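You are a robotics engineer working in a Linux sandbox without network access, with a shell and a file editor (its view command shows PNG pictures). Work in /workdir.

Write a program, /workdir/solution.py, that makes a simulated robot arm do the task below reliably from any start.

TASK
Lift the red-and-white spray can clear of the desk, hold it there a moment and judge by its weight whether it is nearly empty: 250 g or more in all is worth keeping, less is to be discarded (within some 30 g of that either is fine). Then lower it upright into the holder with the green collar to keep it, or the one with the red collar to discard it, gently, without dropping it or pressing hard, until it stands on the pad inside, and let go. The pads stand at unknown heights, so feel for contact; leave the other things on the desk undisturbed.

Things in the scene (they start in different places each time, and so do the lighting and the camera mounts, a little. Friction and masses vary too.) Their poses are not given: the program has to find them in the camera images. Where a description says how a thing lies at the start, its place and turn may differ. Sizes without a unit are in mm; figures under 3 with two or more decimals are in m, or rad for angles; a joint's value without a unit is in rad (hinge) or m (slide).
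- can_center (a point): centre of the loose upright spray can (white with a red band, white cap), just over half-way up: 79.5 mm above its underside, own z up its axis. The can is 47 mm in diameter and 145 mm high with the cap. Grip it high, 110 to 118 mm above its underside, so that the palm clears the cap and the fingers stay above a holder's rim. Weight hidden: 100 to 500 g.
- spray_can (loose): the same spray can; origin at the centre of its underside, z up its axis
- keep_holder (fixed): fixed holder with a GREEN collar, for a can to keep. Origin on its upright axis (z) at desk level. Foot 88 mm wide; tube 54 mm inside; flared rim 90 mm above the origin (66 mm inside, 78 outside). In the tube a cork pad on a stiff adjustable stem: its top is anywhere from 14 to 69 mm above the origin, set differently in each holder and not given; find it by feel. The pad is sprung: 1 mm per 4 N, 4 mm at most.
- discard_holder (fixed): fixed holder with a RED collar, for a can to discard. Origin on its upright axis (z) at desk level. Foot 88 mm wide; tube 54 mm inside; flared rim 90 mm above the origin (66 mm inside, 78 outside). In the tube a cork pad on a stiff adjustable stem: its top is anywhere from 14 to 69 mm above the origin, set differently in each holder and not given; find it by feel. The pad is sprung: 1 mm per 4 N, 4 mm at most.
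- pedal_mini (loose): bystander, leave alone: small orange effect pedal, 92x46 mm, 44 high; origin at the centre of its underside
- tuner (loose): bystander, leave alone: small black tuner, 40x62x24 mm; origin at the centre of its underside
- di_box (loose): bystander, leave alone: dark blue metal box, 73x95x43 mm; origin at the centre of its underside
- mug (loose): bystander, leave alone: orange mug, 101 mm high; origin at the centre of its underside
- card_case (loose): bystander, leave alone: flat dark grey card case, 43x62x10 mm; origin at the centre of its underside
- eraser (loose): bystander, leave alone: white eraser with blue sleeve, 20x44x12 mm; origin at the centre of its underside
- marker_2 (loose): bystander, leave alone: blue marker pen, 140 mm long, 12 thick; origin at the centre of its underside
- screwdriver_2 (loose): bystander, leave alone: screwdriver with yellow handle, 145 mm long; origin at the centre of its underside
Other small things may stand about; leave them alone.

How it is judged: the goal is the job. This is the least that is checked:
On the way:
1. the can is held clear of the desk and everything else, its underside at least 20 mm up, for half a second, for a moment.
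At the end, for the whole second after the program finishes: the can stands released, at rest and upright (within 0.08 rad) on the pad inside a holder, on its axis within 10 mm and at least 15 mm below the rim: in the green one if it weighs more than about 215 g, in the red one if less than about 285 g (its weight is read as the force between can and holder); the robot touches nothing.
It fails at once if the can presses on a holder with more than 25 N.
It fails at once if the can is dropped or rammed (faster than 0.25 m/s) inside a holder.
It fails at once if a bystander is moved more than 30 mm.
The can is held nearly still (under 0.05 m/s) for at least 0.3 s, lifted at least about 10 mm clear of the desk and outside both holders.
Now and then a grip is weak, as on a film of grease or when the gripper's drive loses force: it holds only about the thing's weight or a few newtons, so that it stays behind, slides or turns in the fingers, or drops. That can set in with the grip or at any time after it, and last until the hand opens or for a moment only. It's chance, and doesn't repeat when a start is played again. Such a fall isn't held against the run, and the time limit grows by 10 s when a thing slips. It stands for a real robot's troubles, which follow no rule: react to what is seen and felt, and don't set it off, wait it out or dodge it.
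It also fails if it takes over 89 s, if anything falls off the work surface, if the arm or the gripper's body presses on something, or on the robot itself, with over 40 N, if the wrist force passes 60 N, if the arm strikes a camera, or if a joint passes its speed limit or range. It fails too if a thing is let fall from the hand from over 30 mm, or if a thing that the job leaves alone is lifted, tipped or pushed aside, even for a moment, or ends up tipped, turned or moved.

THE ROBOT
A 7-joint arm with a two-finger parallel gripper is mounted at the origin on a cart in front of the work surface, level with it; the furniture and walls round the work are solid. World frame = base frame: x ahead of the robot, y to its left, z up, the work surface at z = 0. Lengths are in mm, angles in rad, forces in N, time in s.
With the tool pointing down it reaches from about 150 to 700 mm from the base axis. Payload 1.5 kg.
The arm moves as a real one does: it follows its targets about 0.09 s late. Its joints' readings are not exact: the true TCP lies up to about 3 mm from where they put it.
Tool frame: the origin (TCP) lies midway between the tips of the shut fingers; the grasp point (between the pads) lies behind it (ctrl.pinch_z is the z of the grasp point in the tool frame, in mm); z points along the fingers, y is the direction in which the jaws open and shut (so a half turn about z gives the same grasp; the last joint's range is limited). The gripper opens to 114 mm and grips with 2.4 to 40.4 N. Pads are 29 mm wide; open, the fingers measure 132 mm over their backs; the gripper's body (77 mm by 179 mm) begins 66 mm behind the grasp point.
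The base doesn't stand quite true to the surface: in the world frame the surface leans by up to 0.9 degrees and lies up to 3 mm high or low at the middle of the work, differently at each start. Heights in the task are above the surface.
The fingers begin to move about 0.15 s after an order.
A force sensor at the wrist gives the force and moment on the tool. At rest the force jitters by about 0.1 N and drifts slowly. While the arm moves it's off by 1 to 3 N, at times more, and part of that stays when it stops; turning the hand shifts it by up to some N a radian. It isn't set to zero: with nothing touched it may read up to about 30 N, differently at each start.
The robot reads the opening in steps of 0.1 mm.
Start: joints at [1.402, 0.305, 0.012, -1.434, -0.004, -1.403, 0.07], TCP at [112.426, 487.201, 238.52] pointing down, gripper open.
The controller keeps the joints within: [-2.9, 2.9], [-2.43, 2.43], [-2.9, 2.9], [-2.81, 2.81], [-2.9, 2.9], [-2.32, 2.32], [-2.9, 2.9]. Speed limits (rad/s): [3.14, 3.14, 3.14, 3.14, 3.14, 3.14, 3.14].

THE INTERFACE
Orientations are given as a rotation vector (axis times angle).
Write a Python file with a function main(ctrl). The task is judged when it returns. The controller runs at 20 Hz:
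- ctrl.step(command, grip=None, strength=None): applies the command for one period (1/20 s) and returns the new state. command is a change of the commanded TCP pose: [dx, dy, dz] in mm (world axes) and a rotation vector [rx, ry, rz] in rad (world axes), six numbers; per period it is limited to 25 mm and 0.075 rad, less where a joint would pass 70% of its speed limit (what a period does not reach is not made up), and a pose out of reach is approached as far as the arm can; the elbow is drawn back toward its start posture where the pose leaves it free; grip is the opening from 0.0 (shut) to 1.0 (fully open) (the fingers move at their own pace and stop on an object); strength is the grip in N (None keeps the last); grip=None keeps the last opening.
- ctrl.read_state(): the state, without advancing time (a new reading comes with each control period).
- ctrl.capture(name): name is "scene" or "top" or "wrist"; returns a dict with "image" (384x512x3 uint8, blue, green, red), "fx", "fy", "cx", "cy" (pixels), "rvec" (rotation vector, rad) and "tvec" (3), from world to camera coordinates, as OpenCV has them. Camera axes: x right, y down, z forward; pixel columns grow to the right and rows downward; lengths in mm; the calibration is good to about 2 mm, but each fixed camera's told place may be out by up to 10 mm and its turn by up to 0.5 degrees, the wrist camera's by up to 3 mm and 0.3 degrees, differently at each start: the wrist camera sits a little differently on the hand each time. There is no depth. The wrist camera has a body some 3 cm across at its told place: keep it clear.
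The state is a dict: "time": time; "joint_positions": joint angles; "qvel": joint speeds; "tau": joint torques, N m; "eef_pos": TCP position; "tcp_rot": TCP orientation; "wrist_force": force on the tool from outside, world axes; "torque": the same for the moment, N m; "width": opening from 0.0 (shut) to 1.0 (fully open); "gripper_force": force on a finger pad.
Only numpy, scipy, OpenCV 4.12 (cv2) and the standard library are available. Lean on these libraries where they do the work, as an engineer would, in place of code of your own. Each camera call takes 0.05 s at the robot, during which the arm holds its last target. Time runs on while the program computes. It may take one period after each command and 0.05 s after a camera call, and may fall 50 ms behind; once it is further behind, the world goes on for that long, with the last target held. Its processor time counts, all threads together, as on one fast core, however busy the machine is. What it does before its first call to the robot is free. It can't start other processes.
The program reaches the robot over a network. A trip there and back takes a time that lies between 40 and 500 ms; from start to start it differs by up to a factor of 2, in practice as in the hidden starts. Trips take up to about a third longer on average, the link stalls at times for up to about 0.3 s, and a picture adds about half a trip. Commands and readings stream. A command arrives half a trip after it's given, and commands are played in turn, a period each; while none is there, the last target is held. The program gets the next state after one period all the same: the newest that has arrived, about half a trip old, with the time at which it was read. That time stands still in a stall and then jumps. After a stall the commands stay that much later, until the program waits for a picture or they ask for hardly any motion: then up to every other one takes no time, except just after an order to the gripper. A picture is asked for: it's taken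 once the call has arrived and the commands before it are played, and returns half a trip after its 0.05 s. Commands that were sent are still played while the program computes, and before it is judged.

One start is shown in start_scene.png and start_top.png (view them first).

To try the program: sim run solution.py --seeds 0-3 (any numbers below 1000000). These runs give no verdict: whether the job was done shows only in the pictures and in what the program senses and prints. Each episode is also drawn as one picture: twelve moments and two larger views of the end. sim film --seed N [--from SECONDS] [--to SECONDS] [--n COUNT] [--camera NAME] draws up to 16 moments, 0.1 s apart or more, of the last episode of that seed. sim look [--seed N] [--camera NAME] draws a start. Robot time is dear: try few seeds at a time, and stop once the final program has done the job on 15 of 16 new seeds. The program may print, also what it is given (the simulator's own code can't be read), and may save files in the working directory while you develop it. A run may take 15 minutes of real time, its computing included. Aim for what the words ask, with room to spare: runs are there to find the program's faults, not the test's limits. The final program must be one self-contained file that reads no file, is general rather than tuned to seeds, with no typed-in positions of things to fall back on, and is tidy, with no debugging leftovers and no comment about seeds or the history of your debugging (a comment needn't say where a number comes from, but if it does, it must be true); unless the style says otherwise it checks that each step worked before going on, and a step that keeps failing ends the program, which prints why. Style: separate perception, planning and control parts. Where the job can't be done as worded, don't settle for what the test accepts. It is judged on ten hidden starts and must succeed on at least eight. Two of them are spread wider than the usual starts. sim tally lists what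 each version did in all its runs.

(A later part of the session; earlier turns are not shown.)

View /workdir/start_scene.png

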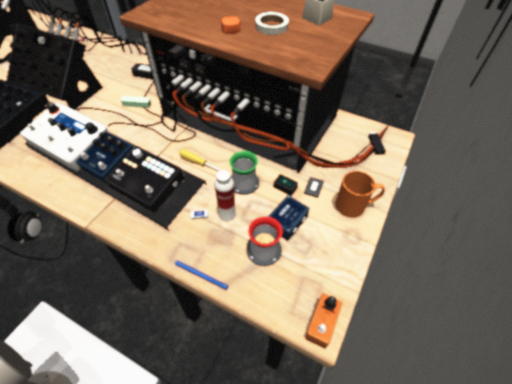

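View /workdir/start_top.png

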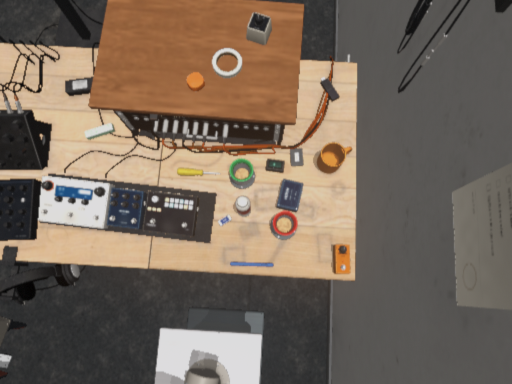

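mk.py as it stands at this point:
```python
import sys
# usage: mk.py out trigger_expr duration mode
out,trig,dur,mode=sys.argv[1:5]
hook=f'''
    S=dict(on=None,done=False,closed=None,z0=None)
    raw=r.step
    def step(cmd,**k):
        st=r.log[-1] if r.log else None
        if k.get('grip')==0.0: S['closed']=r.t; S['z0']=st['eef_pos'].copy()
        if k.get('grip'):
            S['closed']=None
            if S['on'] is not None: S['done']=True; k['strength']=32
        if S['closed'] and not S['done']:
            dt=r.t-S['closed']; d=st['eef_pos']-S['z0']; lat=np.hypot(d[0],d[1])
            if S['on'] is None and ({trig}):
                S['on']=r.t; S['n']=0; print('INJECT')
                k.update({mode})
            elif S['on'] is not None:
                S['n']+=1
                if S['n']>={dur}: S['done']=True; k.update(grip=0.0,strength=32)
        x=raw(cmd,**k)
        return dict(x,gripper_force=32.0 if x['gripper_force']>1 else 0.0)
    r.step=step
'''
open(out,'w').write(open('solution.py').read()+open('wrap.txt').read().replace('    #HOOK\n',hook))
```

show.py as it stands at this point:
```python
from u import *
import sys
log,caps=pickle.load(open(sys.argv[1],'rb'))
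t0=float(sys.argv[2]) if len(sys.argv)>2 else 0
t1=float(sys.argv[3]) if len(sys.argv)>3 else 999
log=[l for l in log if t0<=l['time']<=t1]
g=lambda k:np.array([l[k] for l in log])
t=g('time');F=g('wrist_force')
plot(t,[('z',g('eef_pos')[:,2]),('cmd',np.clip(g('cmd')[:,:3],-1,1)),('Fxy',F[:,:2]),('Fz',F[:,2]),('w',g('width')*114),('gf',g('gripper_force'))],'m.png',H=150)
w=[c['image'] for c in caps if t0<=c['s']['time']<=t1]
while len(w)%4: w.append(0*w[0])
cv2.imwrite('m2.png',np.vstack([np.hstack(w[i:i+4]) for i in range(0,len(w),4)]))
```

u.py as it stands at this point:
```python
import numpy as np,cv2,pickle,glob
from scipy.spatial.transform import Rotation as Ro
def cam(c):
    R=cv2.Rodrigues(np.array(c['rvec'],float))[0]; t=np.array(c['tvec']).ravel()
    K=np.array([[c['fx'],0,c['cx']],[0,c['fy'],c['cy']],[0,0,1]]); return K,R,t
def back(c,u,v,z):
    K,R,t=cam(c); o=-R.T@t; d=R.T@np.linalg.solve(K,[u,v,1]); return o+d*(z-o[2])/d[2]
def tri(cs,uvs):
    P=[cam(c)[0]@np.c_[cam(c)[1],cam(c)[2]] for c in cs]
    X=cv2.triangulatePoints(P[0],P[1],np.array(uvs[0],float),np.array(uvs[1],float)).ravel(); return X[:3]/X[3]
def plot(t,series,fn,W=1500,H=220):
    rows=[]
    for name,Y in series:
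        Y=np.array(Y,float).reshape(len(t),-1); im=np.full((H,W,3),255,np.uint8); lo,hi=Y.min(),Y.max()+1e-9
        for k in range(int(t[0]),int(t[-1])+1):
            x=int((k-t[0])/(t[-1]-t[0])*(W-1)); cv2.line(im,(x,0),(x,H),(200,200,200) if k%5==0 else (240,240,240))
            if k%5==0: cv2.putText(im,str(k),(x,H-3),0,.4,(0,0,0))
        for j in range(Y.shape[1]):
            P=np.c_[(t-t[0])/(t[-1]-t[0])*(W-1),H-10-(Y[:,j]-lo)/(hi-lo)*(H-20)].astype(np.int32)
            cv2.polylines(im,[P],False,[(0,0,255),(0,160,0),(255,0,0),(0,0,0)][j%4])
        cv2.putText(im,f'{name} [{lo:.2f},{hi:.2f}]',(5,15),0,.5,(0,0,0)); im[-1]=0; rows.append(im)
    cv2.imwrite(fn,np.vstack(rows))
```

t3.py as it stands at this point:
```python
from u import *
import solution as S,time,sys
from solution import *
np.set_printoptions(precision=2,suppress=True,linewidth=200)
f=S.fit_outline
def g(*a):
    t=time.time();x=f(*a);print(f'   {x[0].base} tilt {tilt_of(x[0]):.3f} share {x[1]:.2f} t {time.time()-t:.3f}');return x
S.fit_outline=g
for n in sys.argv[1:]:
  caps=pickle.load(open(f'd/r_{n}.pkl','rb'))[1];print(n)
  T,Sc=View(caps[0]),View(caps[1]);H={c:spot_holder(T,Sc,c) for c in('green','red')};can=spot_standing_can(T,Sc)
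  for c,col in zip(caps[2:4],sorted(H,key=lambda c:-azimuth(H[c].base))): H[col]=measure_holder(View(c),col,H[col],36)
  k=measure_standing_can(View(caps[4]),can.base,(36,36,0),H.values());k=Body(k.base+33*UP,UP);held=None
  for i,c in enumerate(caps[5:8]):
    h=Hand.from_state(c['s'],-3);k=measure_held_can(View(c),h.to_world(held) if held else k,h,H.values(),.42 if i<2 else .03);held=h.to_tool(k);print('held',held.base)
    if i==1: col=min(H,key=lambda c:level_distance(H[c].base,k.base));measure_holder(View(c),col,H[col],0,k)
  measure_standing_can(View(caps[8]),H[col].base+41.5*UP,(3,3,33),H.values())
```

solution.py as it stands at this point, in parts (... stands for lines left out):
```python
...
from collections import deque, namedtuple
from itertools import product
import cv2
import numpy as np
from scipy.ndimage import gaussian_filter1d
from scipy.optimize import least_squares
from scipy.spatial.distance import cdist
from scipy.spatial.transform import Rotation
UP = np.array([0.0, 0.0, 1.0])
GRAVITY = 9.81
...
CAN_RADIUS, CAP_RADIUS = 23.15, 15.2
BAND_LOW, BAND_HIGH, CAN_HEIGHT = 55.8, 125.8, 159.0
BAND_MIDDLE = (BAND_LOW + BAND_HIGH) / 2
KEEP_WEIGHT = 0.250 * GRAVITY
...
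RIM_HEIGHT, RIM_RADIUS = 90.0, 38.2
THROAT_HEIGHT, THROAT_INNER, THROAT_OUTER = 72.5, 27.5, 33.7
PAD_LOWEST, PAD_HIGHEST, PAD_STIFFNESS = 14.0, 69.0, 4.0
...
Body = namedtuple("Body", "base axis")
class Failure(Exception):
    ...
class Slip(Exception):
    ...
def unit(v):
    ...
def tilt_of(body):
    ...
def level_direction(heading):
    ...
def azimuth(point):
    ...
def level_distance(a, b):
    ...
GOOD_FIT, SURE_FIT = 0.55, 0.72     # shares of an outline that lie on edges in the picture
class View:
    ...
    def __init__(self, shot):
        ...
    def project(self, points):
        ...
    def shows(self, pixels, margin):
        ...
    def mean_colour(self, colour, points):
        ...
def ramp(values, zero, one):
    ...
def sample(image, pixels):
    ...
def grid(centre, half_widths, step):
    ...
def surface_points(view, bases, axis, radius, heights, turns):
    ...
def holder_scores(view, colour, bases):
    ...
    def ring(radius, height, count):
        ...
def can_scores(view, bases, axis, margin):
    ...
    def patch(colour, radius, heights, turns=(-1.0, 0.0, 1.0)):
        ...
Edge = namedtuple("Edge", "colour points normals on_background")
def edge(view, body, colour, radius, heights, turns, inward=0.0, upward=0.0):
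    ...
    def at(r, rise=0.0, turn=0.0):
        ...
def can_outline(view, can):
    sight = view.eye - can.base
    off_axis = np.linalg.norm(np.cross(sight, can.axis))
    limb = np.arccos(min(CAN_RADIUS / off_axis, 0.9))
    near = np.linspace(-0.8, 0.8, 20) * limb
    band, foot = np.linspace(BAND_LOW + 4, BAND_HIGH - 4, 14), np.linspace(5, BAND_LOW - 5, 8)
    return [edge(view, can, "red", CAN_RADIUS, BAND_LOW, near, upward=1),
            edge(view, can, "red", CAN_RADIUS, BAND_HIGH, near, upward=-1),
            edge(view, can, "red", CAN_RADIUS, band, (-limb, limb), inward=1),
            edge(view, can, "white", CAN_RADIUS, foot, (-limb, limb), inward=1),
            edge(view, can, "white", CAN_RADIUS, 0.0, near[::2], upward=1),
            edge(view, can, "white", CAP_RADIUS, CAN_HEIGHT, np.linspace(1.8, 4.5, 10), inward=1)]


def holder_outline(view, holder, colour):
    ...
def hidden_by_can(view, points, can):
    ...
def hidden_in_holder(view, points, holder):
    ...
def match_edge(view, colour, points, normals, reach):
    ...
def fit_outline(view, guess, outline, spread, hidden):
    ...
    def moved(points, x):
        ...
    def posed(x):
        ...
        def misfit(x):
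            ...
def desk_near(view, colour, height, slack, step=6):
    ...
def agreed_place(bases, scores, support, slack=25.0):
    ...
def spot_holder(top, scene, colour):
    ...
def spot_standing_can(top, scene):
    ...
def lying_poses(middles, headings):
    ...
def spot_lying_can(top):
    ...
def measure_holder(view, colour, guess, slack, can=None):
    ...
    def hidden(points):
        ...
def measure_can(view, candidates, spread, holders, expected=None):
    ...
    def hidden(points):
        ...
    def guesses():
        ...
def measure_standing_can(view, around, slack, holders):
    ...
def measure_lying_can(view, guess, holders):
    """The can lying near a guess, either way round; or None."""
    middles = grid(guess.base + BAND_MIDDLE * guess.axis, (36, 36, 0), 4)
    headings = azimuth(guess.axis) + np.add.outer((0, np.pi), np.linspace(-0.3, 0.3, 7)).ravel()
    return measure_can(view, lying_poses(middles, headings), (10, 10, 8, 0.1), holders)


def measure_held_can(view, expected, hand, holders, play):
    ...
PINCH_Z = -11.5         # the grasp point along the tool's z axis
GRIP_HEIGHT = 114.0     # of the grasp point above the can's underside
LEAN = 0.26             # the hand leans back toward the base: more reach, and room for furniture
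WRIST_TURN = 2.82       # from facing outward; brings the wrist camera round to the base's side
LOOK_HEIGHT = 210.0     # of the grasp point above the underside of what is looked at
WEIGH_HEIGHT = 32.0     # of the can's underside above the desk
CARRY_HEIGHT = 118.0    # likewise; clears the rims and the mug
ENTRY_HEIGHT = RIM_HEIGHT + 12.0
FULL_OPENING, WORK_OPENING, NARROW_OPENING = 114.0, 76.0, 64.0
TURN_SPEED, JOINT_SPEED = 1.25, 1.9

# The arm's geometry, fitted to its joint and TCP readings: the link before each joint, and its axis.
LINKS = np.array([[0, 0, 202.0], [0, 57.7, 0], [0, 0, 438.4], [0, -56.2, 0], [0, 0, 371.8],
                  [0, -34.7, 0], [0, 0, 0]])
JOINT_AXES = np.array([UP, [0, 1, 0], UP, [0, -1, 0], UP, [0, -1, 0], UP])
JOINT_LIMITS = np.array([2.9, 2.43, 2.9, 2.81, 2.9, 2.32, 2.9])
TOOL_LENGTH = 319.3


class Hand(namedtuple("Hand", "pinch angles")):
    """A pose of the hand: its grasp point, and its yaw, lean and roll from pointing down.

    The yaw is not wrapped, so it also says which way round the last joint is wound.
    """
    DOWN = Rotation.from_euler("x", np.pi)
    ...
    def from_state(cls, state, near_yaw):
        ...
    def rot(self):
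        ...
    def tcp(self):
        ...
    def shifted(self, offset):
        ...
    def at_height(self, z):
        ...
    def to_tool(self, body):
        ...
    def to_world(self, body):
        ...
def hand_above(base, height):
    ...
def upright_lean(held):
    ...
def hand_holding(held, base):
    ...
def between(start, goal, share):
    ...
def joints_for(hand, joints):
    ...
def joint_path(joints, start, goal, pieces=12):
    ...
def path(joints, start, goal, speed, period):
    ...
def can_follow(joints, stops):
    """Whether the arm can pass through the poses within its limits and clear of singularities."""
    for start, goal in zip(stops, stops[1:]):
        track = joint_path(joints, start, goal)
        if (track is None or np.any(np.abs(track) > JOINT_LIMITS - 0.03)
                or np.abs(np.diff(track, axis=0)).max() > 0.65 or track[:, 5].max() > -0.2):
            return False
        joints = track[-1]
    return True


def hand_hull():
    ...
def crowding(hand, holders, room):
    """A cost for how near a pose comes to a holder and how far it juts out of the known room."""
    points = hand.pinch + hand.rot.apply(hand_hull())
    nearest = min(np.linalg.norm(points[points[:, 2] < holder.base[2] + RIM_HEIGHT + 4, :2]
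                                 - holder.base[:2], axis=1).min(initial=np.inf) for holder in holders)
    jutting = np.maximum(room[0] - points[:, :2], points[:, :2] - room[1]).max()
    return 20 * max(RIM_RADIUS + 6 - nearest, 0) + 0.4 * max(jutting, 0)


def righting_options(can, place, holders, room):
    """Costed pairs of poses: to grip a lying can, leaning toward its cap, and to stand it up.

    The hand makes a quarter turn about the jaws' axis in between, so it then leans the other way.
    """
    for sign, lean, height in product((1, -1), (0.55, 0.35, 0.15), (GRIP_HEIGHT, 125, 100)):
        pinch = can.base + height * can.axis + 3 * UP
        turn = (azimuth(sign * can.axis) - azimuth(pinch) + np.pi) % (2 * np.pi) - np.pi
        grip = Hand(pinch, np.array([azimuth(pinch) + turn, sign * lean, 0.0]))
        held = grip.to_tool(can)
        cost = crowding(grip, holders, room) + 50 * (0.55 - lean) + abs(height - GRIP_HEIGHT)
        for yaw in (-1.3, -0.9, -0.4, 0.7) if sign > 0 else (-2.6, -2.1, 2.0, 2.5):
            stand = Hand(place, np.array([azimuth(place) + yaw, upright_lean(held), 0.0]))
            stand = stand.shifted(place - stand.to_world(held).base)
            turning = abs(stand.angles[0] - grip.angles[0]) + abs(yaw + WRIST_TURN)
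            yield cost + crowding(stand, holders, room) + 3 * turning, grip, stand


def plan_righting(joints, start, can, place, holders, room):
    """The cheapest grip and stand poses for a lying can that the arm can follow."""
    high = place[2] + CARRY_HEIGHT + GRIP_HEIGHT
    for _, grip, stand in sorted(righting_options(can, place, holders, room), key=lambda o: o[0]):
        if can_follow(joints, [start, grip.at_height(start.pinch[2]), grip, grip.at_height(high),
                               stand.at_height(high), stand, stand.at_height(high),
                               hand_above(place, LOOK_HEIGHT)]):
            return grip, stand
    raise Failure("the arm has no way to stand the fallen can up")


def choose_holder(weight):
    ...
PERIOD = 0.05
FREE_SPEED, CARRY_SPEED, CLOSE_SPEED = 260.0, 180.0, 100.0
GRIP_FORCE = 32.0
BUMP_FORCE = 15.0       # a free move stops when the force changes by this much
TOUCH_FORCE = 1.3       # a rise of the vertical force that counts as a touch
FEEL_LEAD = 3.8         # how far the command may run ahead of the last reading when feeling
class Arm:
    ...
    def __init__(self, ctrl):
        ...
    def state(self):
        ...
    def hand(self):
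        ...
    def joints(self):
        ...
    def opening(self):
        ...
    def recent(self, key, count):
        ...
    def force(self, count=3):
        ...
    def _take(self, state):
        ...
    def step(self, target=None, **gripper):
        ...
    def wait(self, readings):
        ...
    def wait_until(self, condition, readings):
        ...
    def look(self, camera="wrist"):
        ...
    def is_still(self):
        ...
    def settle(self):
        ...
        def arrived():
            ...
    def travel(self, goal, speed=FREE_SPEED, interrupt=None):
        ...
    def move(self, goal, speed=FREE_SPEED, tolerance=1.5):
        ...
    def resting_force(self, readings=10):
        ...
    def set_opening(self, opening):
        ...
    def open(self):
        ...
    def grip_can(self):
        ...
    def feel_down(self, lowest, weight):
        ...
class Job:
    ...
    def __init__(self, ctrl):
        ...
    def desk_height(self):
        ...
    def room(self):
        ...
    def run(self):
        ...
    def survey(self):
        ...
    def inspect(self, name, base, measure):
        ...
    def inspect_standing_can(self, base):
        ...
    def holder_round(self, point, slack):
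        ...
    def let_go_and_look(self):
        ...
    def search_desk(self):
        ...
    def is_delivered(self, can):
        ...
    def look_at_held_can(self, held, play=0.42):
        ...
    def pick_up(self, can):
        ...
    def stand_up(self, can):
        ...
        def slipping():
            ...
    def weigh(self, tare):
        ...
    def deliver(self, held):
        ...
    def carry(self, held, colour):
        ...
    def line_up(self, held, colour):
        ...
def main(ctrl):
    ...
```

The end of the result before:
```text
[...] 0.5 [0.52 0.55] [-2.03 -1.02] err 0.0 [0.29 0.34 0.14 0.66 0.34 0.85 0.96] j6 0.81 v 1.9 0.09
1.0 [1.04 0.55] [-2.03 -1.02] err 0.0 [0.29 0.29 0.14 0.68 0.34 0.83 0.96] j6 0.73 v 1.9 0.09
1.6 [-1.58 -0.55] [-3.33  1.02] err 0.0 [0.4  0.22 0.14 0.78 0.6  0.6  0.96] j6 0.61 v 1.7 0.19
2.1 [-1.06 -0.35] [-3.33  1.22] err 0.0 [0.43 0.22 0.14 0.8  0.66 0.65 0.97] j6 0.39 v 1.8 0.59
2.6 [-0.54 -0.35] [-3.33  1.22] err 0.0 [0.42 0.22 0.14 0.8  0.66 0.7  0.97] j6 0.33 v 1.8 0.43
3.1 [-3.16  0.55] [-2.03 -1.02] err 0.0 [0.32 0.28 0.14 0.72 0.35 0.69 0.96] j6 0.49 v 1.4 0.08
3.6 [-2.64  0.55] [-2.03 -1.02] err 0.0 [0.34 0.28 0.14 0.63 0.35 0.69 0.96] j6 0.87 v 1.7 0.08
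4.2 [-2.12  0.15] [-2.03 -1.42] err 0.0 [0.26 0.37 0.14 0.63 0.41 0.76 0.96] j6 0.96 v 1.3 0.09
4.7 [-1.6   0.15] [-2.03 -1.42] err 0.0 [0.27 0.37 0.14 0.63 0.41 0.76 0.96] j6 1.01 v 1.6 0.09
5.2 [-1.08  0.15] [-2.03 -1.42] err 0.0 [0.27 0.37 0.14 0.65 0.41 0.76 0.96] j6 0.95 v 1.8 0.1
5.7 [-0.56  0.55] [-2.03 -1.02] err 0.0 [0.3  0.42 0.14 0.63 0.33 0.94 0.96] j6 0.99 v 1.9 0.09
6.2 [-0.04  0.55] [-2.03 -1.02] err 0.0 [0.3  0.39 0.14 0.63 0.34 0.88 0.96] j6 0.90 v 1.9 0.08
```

```bash
cd /workdir; python3 - <<'E'
s=open('solution.py').read()
def sub(a,b):
    global s
    assert a in s,a
    s=s.replace(a,b)
sub('''    """A cost for how near a pose comes to a holder and how far it juts out of the known room."""''','''    """A cost for a pose that is near a holder, juts out of the known room or has its body low."""''')
sub('''    return 20 * max(RIM_RADIUS + 6 - nearest, 0) + 0.4 * max(jutting, 0)''','''    body = points[np.linalg.norm(points - hand.pinch, axis=1) > 65]
    sagging = CARRY_HEIGHT - body[:, 2].min()
    return 20 * max(RIM_RADIUS + 6 - nearest, 0) + 0.4 * max(jutting, 0) + 0.5 * max(sagging, 0)''')
sub("50 * (0.55 - lean)","40 * (0.55 - lean)")
sub('''        if (track is None or np.any(np.abs(track) > JOINT_LIMITS - 0.03)
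                or np.abs(np.diff(track, axis=0)).max() > 0.65 or track[:, 5].max() > -0.2):
            return False
''','''        if track is None or np.any(np.abs(track) > JOINT_LIMITS - 0.04):
            return False
        elbow_folded, wrist_straight = track[:, 3].min() < -2.35, track[:, 5].max() > -0.2
        if elbow_folded or wrist_straight or np.abs(np.diff(track, axis=0)).max() > 0.65:
            return False
''')
open('solution.py','w').write(s)
E
python3 ik.py | cut -c1-110; python3 mk.py devC.py "lat>15" 9999 "strength=2.4"; sim run devC.py --seeds 3 | grep -v resting
```

```text
[112.35 487.13 238.41]
0.0 [-0.    0.55] [-1.45 -1.02] err 0.0 [0.21 0.37 0.13 0.76 0.33 0.86 0.97] j6 0.97 v 1.7 0.19
0.5 [-2.62 -0.55] [-2.25  1.02] err 0.0 [0.27 0.33 0.13 0.76 0.4  0.78 0.96] j6 0.85 v 1.7 0.13
1.0 [-2.1  -0.55] [-2.25  1.02] err 0.0 [0.27 0.28 0.13 0.76 0.4  0.66 0.96] j6 0.85 v 1.7 0.13
1.6 [-1.58 -0.55] [-2.25  1.02] err 0.0 [0.27 0.22 0.13 0.76 0.4  0.59 0.96] j6 0.79 v 1.7 0.09
2.1 [-1.06 -0.55] [-2.25  1.02] err 0.0 [0.27 0.17 0.13 0.81 0.44 0.61 0.96] j6 0.42 v 1.7 0.09
2.6 [-0.54 -0.35] [-2.25  1.22] err 0.0 [0.3  0.24 0.13 0.78 0.43 0.69 0.95] j6 0.27 v 1.7 0.36
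3.1 [-3.16  0.55] [-1.45 -1.02] err 0.0 [0.23 0.2  0.13 0.79 0.4  0.66 0.97] j6 0.28 v 1.1 0.09
3.6 [-2.64  0.55] [-1.45 -1.02] err 0.0 [0.26 0.2  0.13 0.76 0.33 0.66 0.97] j6 0.69 v 1.7 0.09
4.2 [-2.12  0.55] [-1.45 -1.02] err 0.0 [0.26 0.25 0.13 0.76 0.33 0.65 0.97] j6 0.97 v 1.7 0.09
4.7 [-1.6   0.35] [-1.45 -1.22] err 0.0 [0.22 0.27 0.13 0.75 0.35 0.69 0.97] j6 0.97 v 1.6 0.09
5.2 [-1.08  0.35] [-1.45 -1.22] err 0.0 [0.21 0.3  0.13 0.75 0.35 0.75 0.97] j6 0.97 v 1.8 0.1
5.7 [-0.56  0.55] [-1.45 -1.02] err 0.0 [0.22 0.38 0.13 0.76 0.33 0.89 0.97] j6 0.97 v 1.7 0.09
6.2 [-0.04  0.55] [-1.45 -1.02] err 0.0 [0.21 0.37 0.13 0.76 0.33 0.87 0.97] j6 0.97 v 1.7 0.16
0.0 [-0.    0.15] [-1.36 -1.42] err 0.0 [0.21 0.4  0.31 0.66 0.55 0.81 0.97] j6 0.40 v 2.0 0.2
0.5 [-2.62 -0.15] [-3.06  1.42] err 0.0 [0.33 0.33 0.13 0.7  0.72 0.69 0.94] j6 0.57 v 1.7 0.18
1.0 [-2.1  -0.15] [-3.06  1.42] err 0.0 [0.33 0.33 0.13 0.7  0.72 0.65 0.94] j6 0.57 v 1.8 0.18
1.6 [-1.58 -0.15] [-3.06  1.42] err 0.0 [0.32 0.33 0.13 0.7  0.72 0.63 0.94] j6 0.57 v 1.8 0.18
2.1 [-1.06 -0.55] [-3.06  1.02] err 0.0 [0.28 0.23 0.13 0.7  0.56 0.63 0.94] j6 0.61 v 1.7 0.09
2.6 [-0.54 -0.35] [-3.06  1.22] err 0.0 [0.29 0.27 0.13 0.7  0.67 0.7  0.94] j6 0.41 v 1.8 0.56
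3.1 [-3.16  0.35] [-1.76 -1.22] err 0.0 [0.16 0.4  0.13 0.68 0.4  0.84 1.  ] j6 0.41 v 1.2 0.15
3.6 [-2.64  0.55] [-1.76 -1.02] err 0.0 [0.17 0.37 0.13 0.67 0.34 0.8  0.97] j6 0.55 v 1.5 0.09
4.2 [-2.12  0.55] [-1.76 -1.02] err 0.0 [0.18 0.37 0.13 0.58 0.34 0.8  0.96] j6 0.94 v 1.7 0.09
4.7 [-1.6   0.35] [-1.76 -1.22] err 0.0 [0.16 0.4  0.13 0.53 0.39 0.84 0.97] j6 1.06 v 1.4 0.09
5.2 [-1.08  0.35] [-1.76 -1.22] err 0.0 [0.16 0.41 0.16 0.52 0.39 0.84 0.97] j6 1.06 v 1.3 0.09
5.7 [-0.56  0.35] [-1.76 -1.22] err 0.0 [0.16 0.4  0.19 0.52 0.38 0.87 0.97] j6 1.00 v 1.6 0.36
6.2 [-0.04  0.15] [-1.36 -1.42] err 0.0 [0.2  0.4  0.3  0.66 0.55 0.81 0.97] j6 0.43 v 2.0 0.21
0.0 [0.   0.55] [-1.63 -1.02] err 0.0 [0.3  0.39 0.14 0.75 0.48 0.88 0.96] j6 0.72 v 1.9 0.09
0.5 [0.52 0.55] [-1.63 -1.02] err 0.0 [0.29 0.34 0.14 0.75 0.48 0.85 0.96] j6 0.64 v 1.9 0.09
1.0 [1.04 0.55] [-2.03 -1.02] err 0.0 [0.29 0.29 0.14 0.68 0.34 0.83 0.96] j6 0.73 v 1.9 0.1
1.6 [-1.58 -0.55] [-3.33  1.02] err 0.0 [0.4  0.22 0.14 0.78 0.6  0.6  0.96] j6 0.61 v 1.7 0.47
2.1 [-1.06 -0.35] [-3.33  1.22] err 0.0 [0.43 0.22 0.14 0.8  0.66 0.65 0.97] j6 0.39 v 1.8 1.12
2.6 [-0.54 -0.35] [-3.33  1.22] err 0.0 [0.42 0.22 0.14 0.8  0.66 0.7  0.97] j6 0.33 v 1.8 0.44
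3.1 [-3.16  0.55] [-2.03 -1.02] err 0.0 [0.32 0.28 0.14 0.72 0.35 0.69 0.96] j6 0.49 v 1.4 0.08
3.6 [-2.64  0.55] [-2.03 -1.02] err 0.0 [0.34 0.28 0.14 0.63 0.35 0.69 0.96] j6 0.87 v 1.7 0.08
4.2 [-2.12  0.15] [-2.03 -1.42] err 0.0 [0.26 0.37 0.14 0.63 0.41 0.76 0.96] j6 0.96 v 1.3 0.08
4.7 [-1.6   0.15] [-2.03 -1.42] err 0.0 [0.27 0.37 0.14 0.63 0.41 0.76 0.96] j6 1.01 v 1.6 0.08
5.2 [-1.08  0.15] [-2.03 -1.42] err 0.0 [0.27 0.37 0.14 0.65 0.41 0.76 0.96] j6 0.95 v 1.8 0.08
5.7 [-0.56  0.35] [-2.03 -1.22] err 0.0 [0.29 0.35 0.14 0.65 0.38 0.82 0.96] j6 0.89 v 1.8 0.09
6.2 [-0.04  0.55] [-2.03 -1.02] err 0.0 [0.3  0.39 0.14 0.63 0.34 0.88 0.96] j6 0.90 v 1.9 0.09
seed 3: ran (39.38 s, 0.48 s of it while the program computed)
  peaks (forces smoothed over 0.04 s; joint_speed as a share of its limit): {'wrist_N': 5.99, 'joint_speed': 0.28}
  printed:
      7.6   fit_outline [ 469.29 -161.16   -5.  ] tilt 0.000 share 0.91 moved [ 3.29  0.84 -5.  ]
     10.1   fit_outline [ 667.29 -249.85   -3.  ] tilt 0.000 share 0.91 moved [ 3.29  0.15 -3.  ]
     12.6   fit_outline [523.   -55.78  -8.04] tilt 0.017 share 0.85 moved [ 1.    1.22 -4.03]
     22.4   fit_outline [522.1  -55.17  25.63] tilt 0.012 share 0.83 moved [-0.93  0.62  1.56]
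     22.4 The can weighs 498 g.
     24.6 INJECT
     26.9 Slip: the can slid out of the fingers on the way.
     37.0   fit_outline [ 598.31 -136.26   35.12] tilt 1.586 share 0.89 moved [-5.05 -0.96 15.97]
     37.0 Stopped: the arm has no way to stand the fallen can up.
    d/r_2200521.pkl j7max 2.816725592793553
seed 3 drawn, picture: /workdir/pics/film_19_3.png
1 run
```

```bash
cd /workdir; python3 show.py d/r_2200521.pkl 26; cat > t4.py <<'E'
from u import *
import solution as S
from solution import *
np.set_printoptions(precision=2,suppress=True,linewidth=200)
log,c=pickle.load(open('d/r_2200521.pkl','rb'))
H=[Body(np.array([469.3,-161.2,-5]),UP),Body(np.array([667.3,-249.9,-3]),UP)]
g=spot_lying_can(View(c[-3]));k=measure_lying_can(View(c[-1]),Body(g.base-4*UP,g.axis),H);print(g,k)
st=Hand.from_state(c[-1]['s'],-3);q=c[-1]['s']['joint_positions'];place=np.array([523,-55.8,-8]);room=(np.array([0,-340]),np.array([727,546]));high=224
for cost,grip,stand in sorted(righting_options(k,place,H,room),key=lambda o:o[0])[:30]:
  stops=[st, grip.at_height(st.pinch[2]), grip, grip.at_height(high),stand.at_height(high), stand, stand.at_height(high),hand_above(place, LOOK_HEIGHT)]
  n=next((i for i in range(2,9) if not can_follow(q,stops[:i])),None);qq=q
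  for a,b in zip(stops[:n-1],stops[1:n]):
    t=joint_path(qq,a,b);qq=None if t is None else t[-1]
  print(round(cost),grip.angles[:2],stand.angles[:2],n,None if t is None else (abs(t).max(0),t[:,5].max().round(2)))
E
python3 t4.py
```

View /workdir/m2.png

```text
Body(base=array([ 780.65, -132.7 ,   23.15]), axis=array([-1.  , -0.06,  0.  ])) Body(base=array([ 598.31, -136.26,   35.12]), axis=array([ 1.  ,  0.07, -0.01]))
99 [0.07 0.15] [-1.01 -1.44] 2 None
99 [0.07 0.15] [-1.41 -1.44] 2 None
99 [0.07 0.15] [-0.51 -1.44] 2 None
103 [0.07 0.35] [-1.41 -1.24] 2 None
103 [0.07 0.35] [-0.51 -1.24] 2 None
103 [0.07 0.35] [-1.01 -1.24] 2 None
106 [0.07 0.35] [ 0.59 -1.24] 2 None
109 [0.07 0.15] [-1.41 -1.44] 2 None
109 [0.07 0.15] [-1.01 -1.44] 2 None
109 [0.07 0.15] [-0.51 -1.44] 2 None
110 [-3.07 -0.35] [-2.71  1.24] 2 None
113 [-3.07 -0.55] [-2.71  1.04] 2 None
113 [0.07 0.35] [-1.41 -1.24] 2 None
113 [0.07 0.35] [-0.51 -1.24] 2 None
113 [0.07 0.35] [-1.01 -1.24] 2 None
113 [-3.07 -0.35] [-2.21  1.24] 2 None
114 [0.07 0.15] [-1.01 -1.44] 4 None
114 [0.07 0.15] [-1.41 -1.44] 4 None
114 [0.07 0.15] [-0.51 -1.44] 4 None
114 [0.07 0.55] [-1.41 -1.04] 2 None
114 [0.07 0.55] [-1.01 -1.04] 2 None
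114 [0.07 0.55] [-0.51 -1.04] 2 None
116 [-3.07 -0.55] [-2.21  1.04] 2 None
116 [0.07 0.35] [ 0.59 -1.24] 2 None
118 [0.07 0.55] [ 0.59 -1.04] 2 None
119 [0.07 0.35] [-1.41 -1.24] 2 None
119 [0.07 0.35] [-1.01 -1.24] 2 None
119 [0.07 0.35] [-0.51 -1.24] 2 None
120 [-3.07 -0.35] [-2.71  1.24] 2 None
123 [-3.07 -0.55] [-2.71  1.04] 2 None
```

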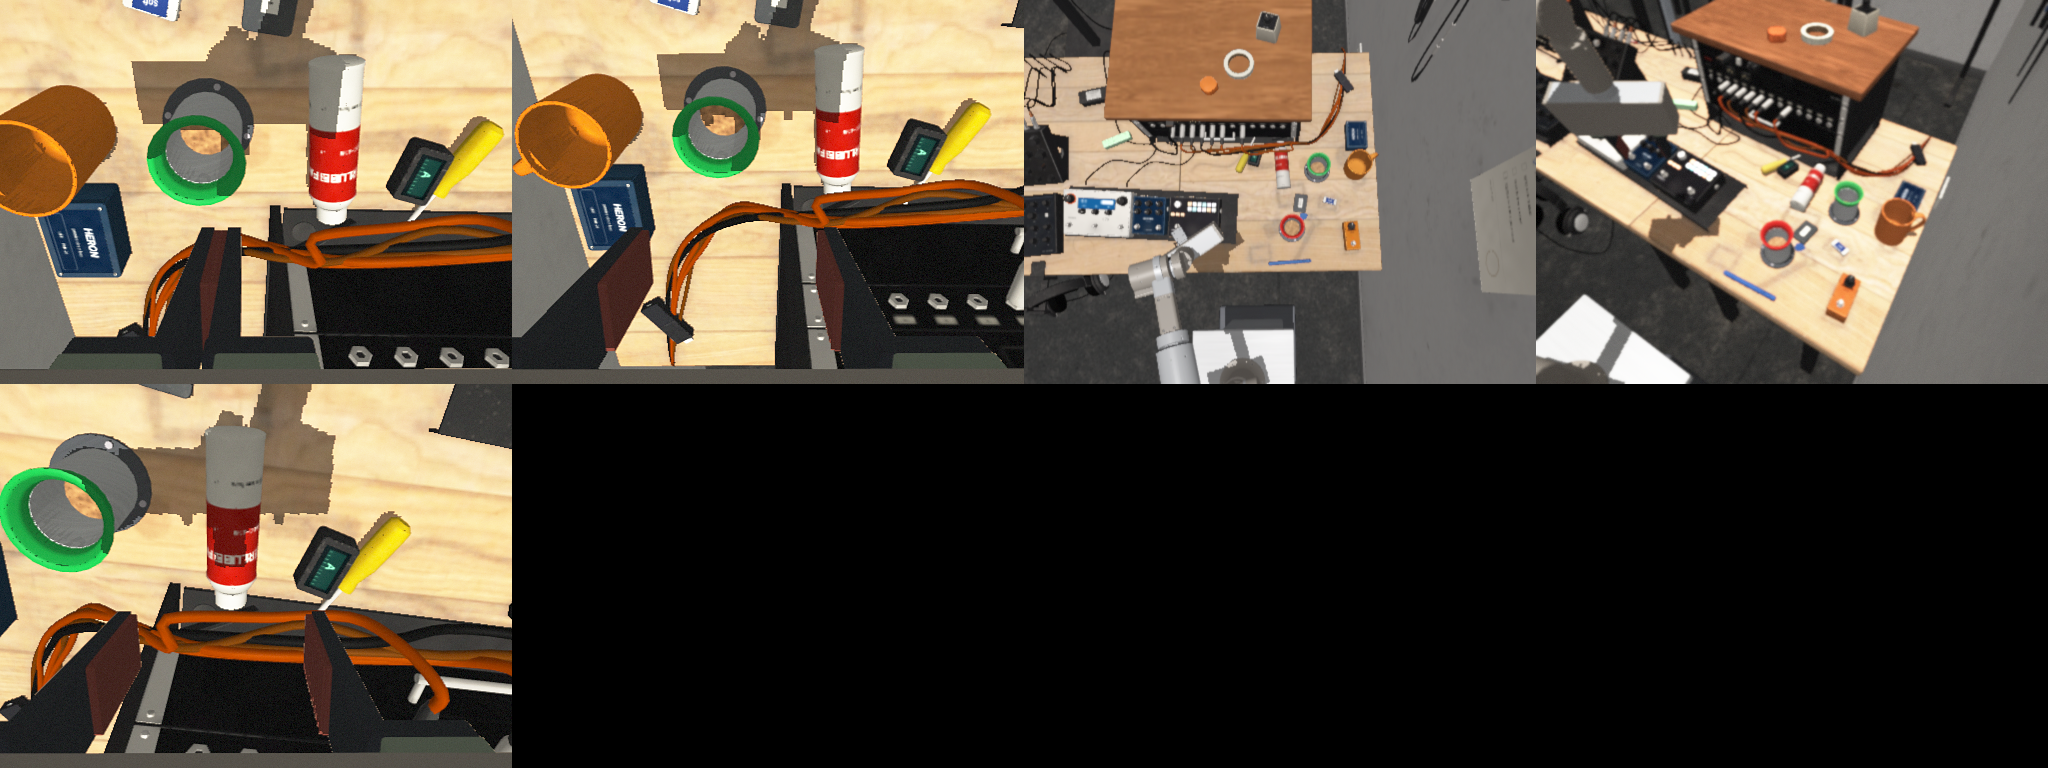

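```bash
cd /workdir; cat > t5.py <<'E'
exec(open('t4.py').read().split("st=Hand")[0])
ims=[]
for cc in (c[-1],c[-4],c[-5]):
  v=View(cc);k2=measure_lying_can(v,Body(g.base-4*UP,g.axis),H);print(k2)
  im=cv2.resize(cc['image'],None,fx=3,fy=3,interpolation=cv2.INTER_CUBIC)
  P=np.vstack([v.project(e.points) for e in can_outline(v,k)])
  for p in P: cv2.circle(im,tuple(((p+.5)*3-.5).round().astype(int)),2,(255,255,0),-1)
  ims.append(cv2.getRectSubPix(im,(400,700),tuple(map(float,P.mean(0)*3))))
cv2.imwrite('m.png',np.hstack(ims))
E
python3 t5.py
```

View /workdir/m.png

```text
Body(base=array([ 780.65, -132.7 ,   23.15]), axis=array([-1.  , -0.06,  0.  ])) Body(base=array([ 598.31, -136.26,   35.12]), axis=array([ 1.  ,  0.07, -0.01]))
Body(base=array([ 598.31, -136.26,   35.12]), axis=array([ 1.  ,  0.07, -0.01]))
Body(base=array([ 603.13, -137.01,   21.02]), axis=array([1.  , 0.06, 0.04]))
Body(base=array([ 601.81, -137.57,   24.35]), axis=array([1.  , 0.07, 0.02]))
```

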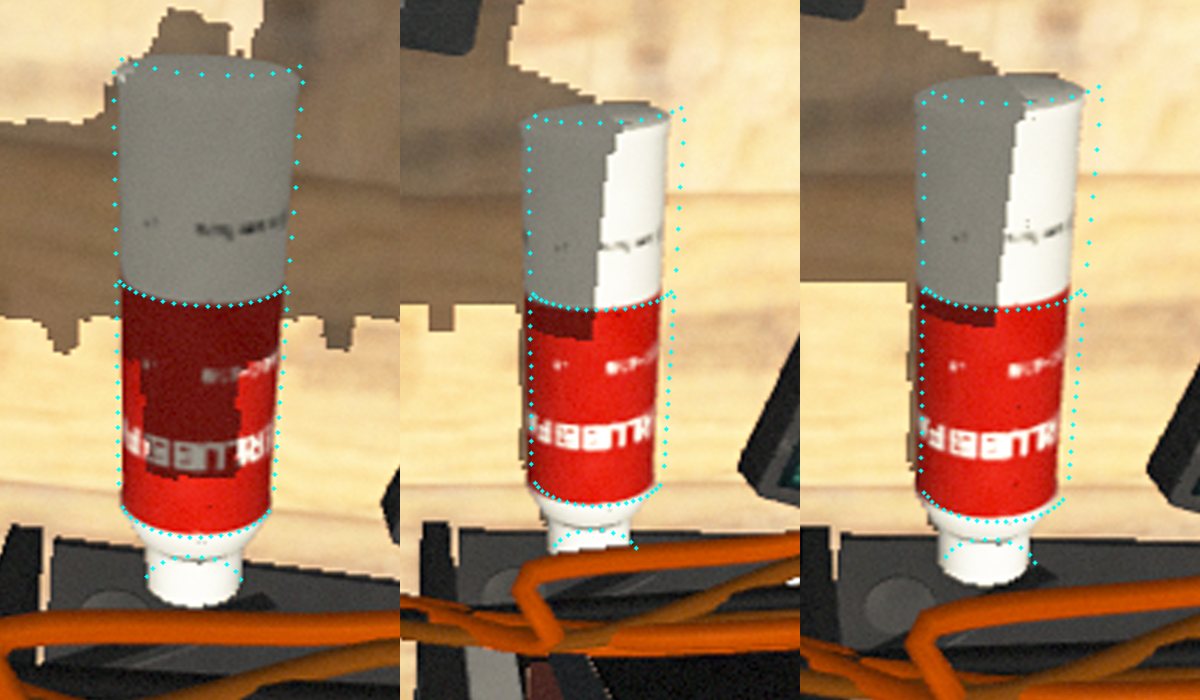

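```bash
cd /workdir; python3 - <<'E'
s=open('solution.py').read()
def sub(a,b):
    global s
    assert a in s,a
    s=s.replace(a,b)
sub('''    return [edge(view, can, "red", CAN_RADIUS, BAND_LOW''','''
    def end(radius, height, body_side):
        if (sight @ can.axis - height) * body_side > 0:
            return edge(view, can, "white", radius, height, near[::2], upward=body_side)
        return edge(view, can, "white", radius, height, np.pi + near[::2], inward=1)

    return [edge(view, can, "red", CAN_RADIUS, BAND_LOW''')
sub('''            edge(view, can, "white", CAN_RADIUS, 0.0, near[::2], upward=1),
            edge(view, can, "white", CAP_RADIUS, CAN_HEIGHT, np.linspace(1.8, 4.5, 10), inward=1)]''','''            end(CAN_RADIUS, 0.0, 1), end(CAP_RADIUS, CAN_HEIGHT, -1)]''')
sub("(10, 10, 8, 0.1)","(10, 10, 3, 0.05)")
sub('''is near a holder, juts out of the known room or has its body low."""''','''juts out of the known room or is low; infinite if it isn't safe."""''')
sub('''    return 20 * max(RIM_RADIUS + 6 - nearest, 0) + 0.4 * max(jutting, 0) + 0.5 * max(sagging, 0)''','''    if nearest < RIM_RADIUS + 2 or jutting > 120 or np.hypot(*points[:, :2].T).max() > REACH:
        return np.inf
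    return 0.4 * max(jutting, 0) + 0.5 * max(sagging, 0)''')
sub("TOOL_LENGTH = 319.3\n","TOOL_LENGTH = 319.3\nREACH = 730.0           # no part of the hand is sent further than this from the base's axis\n".replace("no part of the hand is sent further than this from the base's axis","of any part of the hand from the base's axis, when righting a can"))
sub('''    for _, grip, stand in sorted(righting_options(can, place, holders, room), key=lambda o: o[0]):
''','''    options = [option for option in righting_options(can, place, holders, room) if option[0] < np.inf]
    for _, grip, stand in sorted(options, key=lambda option: option[0]):
''')
sub("(GRIP_HEIGHT, 125, 100)","(GRIP_HEIGHT, 125, 100, 85)")
sub("the arm has no way","the arm has no safe way")
open('solution.py','w').write(s)
E
python3 t5.py; python3 t3.py 2191406 2189322 | grep -v held
python3 mk.py devC.py "lat>3" 9999 "strength=2.4"; sim run devC.py --seeds 117,3,110 | grep -v resting
```

```text
Body(base=array([ 780.65, -132.7 ,   23.15]), axis=array([-1.  , -0.06,  0.  ])) Body(base=array([ 605.33, -136.52,   16.36]), axis=array([1.  , 0.07, 0.03]))
Body(base=array([ 605.33, -136.52,   16.36]), axis=array([1.  , 0.07, 0.03]))
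Body(base=array([ 604.42, -136.44,   17.73]), axis=array([1.  , 0.06, 0.05]))
Body(base=array([ 604.42, -136.07,   17.7 ]), axis=array([1.  , 0.06, 0.04]))
2191406
   [661.81  14.28  -1.06] tilt 0.000 share 0.93 t 0.023
   [ 571.73 -303.83   -2.62] tilt 0.000 share 0.95 t 0.018
   [426.71 -58.34  -4.51] tilt 0.004 share 0.86 t 0.025
   [426.65 -58.59  28.54] tilt 0.009 share 0.87 t 0.028
   [ 571.34 -303.66   99.04] tilt 0.009 share 0.87 t 0.024
   [ 571.45 -303.68   -2.37] tilt 0.000 share 0.81 t 0.017
   [ 571.13 -303.81   27.66] tilt 0.006 share 0.90 t 0.026
   [ 571.52 -303.8    26.88] tilt 0.006 share 0.83 t 0.025
2189322
   [611.28 -31.93  -2.63] tilt 0.000 share 0.94 t 0.021
   [ 574.56 -369.11   -2.42] tilt 0.000 share 0.89 t 0.019
   [467.62 -86.46  -2.67] tilt 0.011 share 0.78 t 0.027
   [467.07 -87.58  30.64] tilt 0.015 share 0.85 t 0.025
   [ 574.08 -368.78  100.68] tilt 0.013 share 0.86 t 0.024
   [ 574.02 -368.85   -1.97] tilt 0.000 share 0.83 t 0.019
   [ 574.39 -369.2    11.58] tilt 0.016 share 0.82 t 0.023
   [ 575.   -369.87   11.26] tilt 0.012 share 0.83 t 0.022
seed 117: ran (47.78 s, 0.05 s of it while the program computed)
  peaks (forces smoothed over 0.04 s; joint_speed as a share of its limit): {'wrist_N': 5.39, 'joint_speed': 0.26}
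  printed:
      7.7   fit_outline [605.64 -77.76  -4.42] tilt 0.000 share 0.88 moved [ 3.64  0.24 -4.42]
     10.5   fit_outline [ 474.02 -208.23   -5.71] tilt 0.000 share 0.90 moved [ 4.02 -0.23 -5.71]
     13.5   fit_outline [ 501.35 -371.62   -9.95] tilt 0.010 share 0.85 moved [ 0.35  0.38 -4.88]
     24.7 INJECT
     26.3   fit_outline [ 500.5  -371.46   23.33] tilt 0.012 share 0.93 moved [-0.6   0.42  1.1 ]
     26.3 The can weighs 464 g.
     31.6   fit_outline [606.35 -77.41  97.31] tilt 0.007 share 0.93 moved [1.05 0.3  0.12]
     31.6   fit_outline [605.68 -77.74  -4.18] tilt 0.000 share 0.87 moved [0.04 0.02 0.24]
     43.1   feel_down True z=149.7 w=46.9
     43.1   fit_outline [605.42 -77.76  38.21] tilt 0.010 share 0.88 moved [-0.63  0.29  1.59]
     45.9   fit_outline [606.1  -77.99  37.82] tilt 0.010 share 0.83 moved [-2.58 -0.26  6.5 ]
     45.9 Done: the can stands in the green holder.
    d/r_2202006.pkl j7max 2.8307947502236566
seed 3: ran (56.83 s, 0.05 s of it while the program computed)
  peaks (forces smoothed over 0.04 s; joint_speed as a share of its limit): {'wrist_N': 5.98, 'joint_speed': 0.28}
  printed:
      7.6   fit_outline [ 469.29 -161.16   -5.  ] tilt 0.000 share 0.91 moved [ 3.29  0.84 -5.  ]
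     10.1   fit_outline [ 667.29 -249.85   -3.  ] tilt 0.000 share 0.91 moved [ 3.29  0.15 -3.  ]
     12.6   fit_outline [522.92 -55.77  -7.85] tilt 0.017 share 0.85 moved [ 0.92  1.23 -3.85]
     20.9 INJECT
     22.3   fit_outline [514.35 -57.13  18.35] tilt 0.075 share 0.24 moved [-8.81 -1.33 -5.98]
     22.3   fit_outline [520.15 -55.82  -6.4 ] tilt 0.016 share 0.88 moved [-3.68 -0.01  8.28]
     22.3 Slip: the can slid in the fingers as it was lifted.
     24.9   fit_outline [520.84 -56.53  -8.13] tilt 0.019 share 0.81 moved [ 0.99 -1.12 -4.13]
     34.1   fit_outline [519.97 -55.87  25.63] tilt 0.012 share 0.88 moved [-0.79  0.72  1.67]
     34.1 The can weighs 499 g.
     38.7   fit_outline [ 667.38 -249.55   99.35] tilt 0.016 share 0.88 moved [0.04 0.1  0.6 ]
     38.7   fit_outline [ 667.32 -249.96   -3.38] tilt 0.000 share 0.87 moved [ 0.03 -0.11 -0.38]
     52.0   feel_down True z=124.3 w=46.4
     52.0   fit_outline [ 667.43 -250.09   13.76] tilt 0.014 share 0.87 moved [-0.91  0.07  0.67]
     54.9   fit_outline [ 668.07 -250.91   13.63] tilt 0.021 share 0.83 moved [ 3.75 -0.95 -3.49]
     54.9 Done: the can stands in the green holder.
    d/r_2202123.pkl j7max 2.7945060995186
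seed 110: ran (51.36 s)
  peaks (forces smoothed over 0.04 s; joint_speed as a share of its limit): {'wrist_N': 5.16, 'joint_speed': 0.27}
  printed:
      8.1   fit_outline [531.03 -65.1   -1.81] tilt 0.000 share 0.95 moved [ 3.03  0.9  -1.81]
     11.6   fit_outline [ 636.05 -259.46   -1.03] tilt 0.000 share 0.91 moved [ 2.05  0.54 -1.03]
     14.9   fit_outline [ 402.95 -355.2    -6.77] tilt 0.011 share 0.85 moved [ 0.95 -1.2  -5.35]
     25.8 INJECT
     27.2   fit_outline [ 403.01 -354.52   26.83] tilt 0.008 share 0.92 moved [-0.01  0.67  1.48]
     27.2 The can weighs 366 g.
     32.0   fit_outline [ 636.07 -259.74  100.66] tilt 0.006 share 0.89 moved [-0.01 -0.43 -0.1 ]
     32.0   fit_outline [ 635.34 -259.4    -0.69] tilt 0.000 share 0.87 moved [-0.71  0.07  0.34]
     46.5   feel_down True z=146.2 w=46.8
     46.5   fit_outline [ 635.2  -259.34   34.6 ] tilt 0.008 share 0.94 moved [0.26 0.12 1.45]
     49.4   fit_outline [ 635.61 -260.01   34.82] tilt 0.015 share 0.81 moved [ 0.27 -0.62  3.01]
     49.4 Done: the can stands in the green holder.
    d/r_2202043.pkl j7max 2.8407911719749457
seed 3 drawn, picture: /workdir/pics/film_22_3.png
seed 110 drawn, picture: /workdir/pics/film_22_110.png
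seed 117 drawn, picture: /workdir/pics/film_22_117.png
3 run
```

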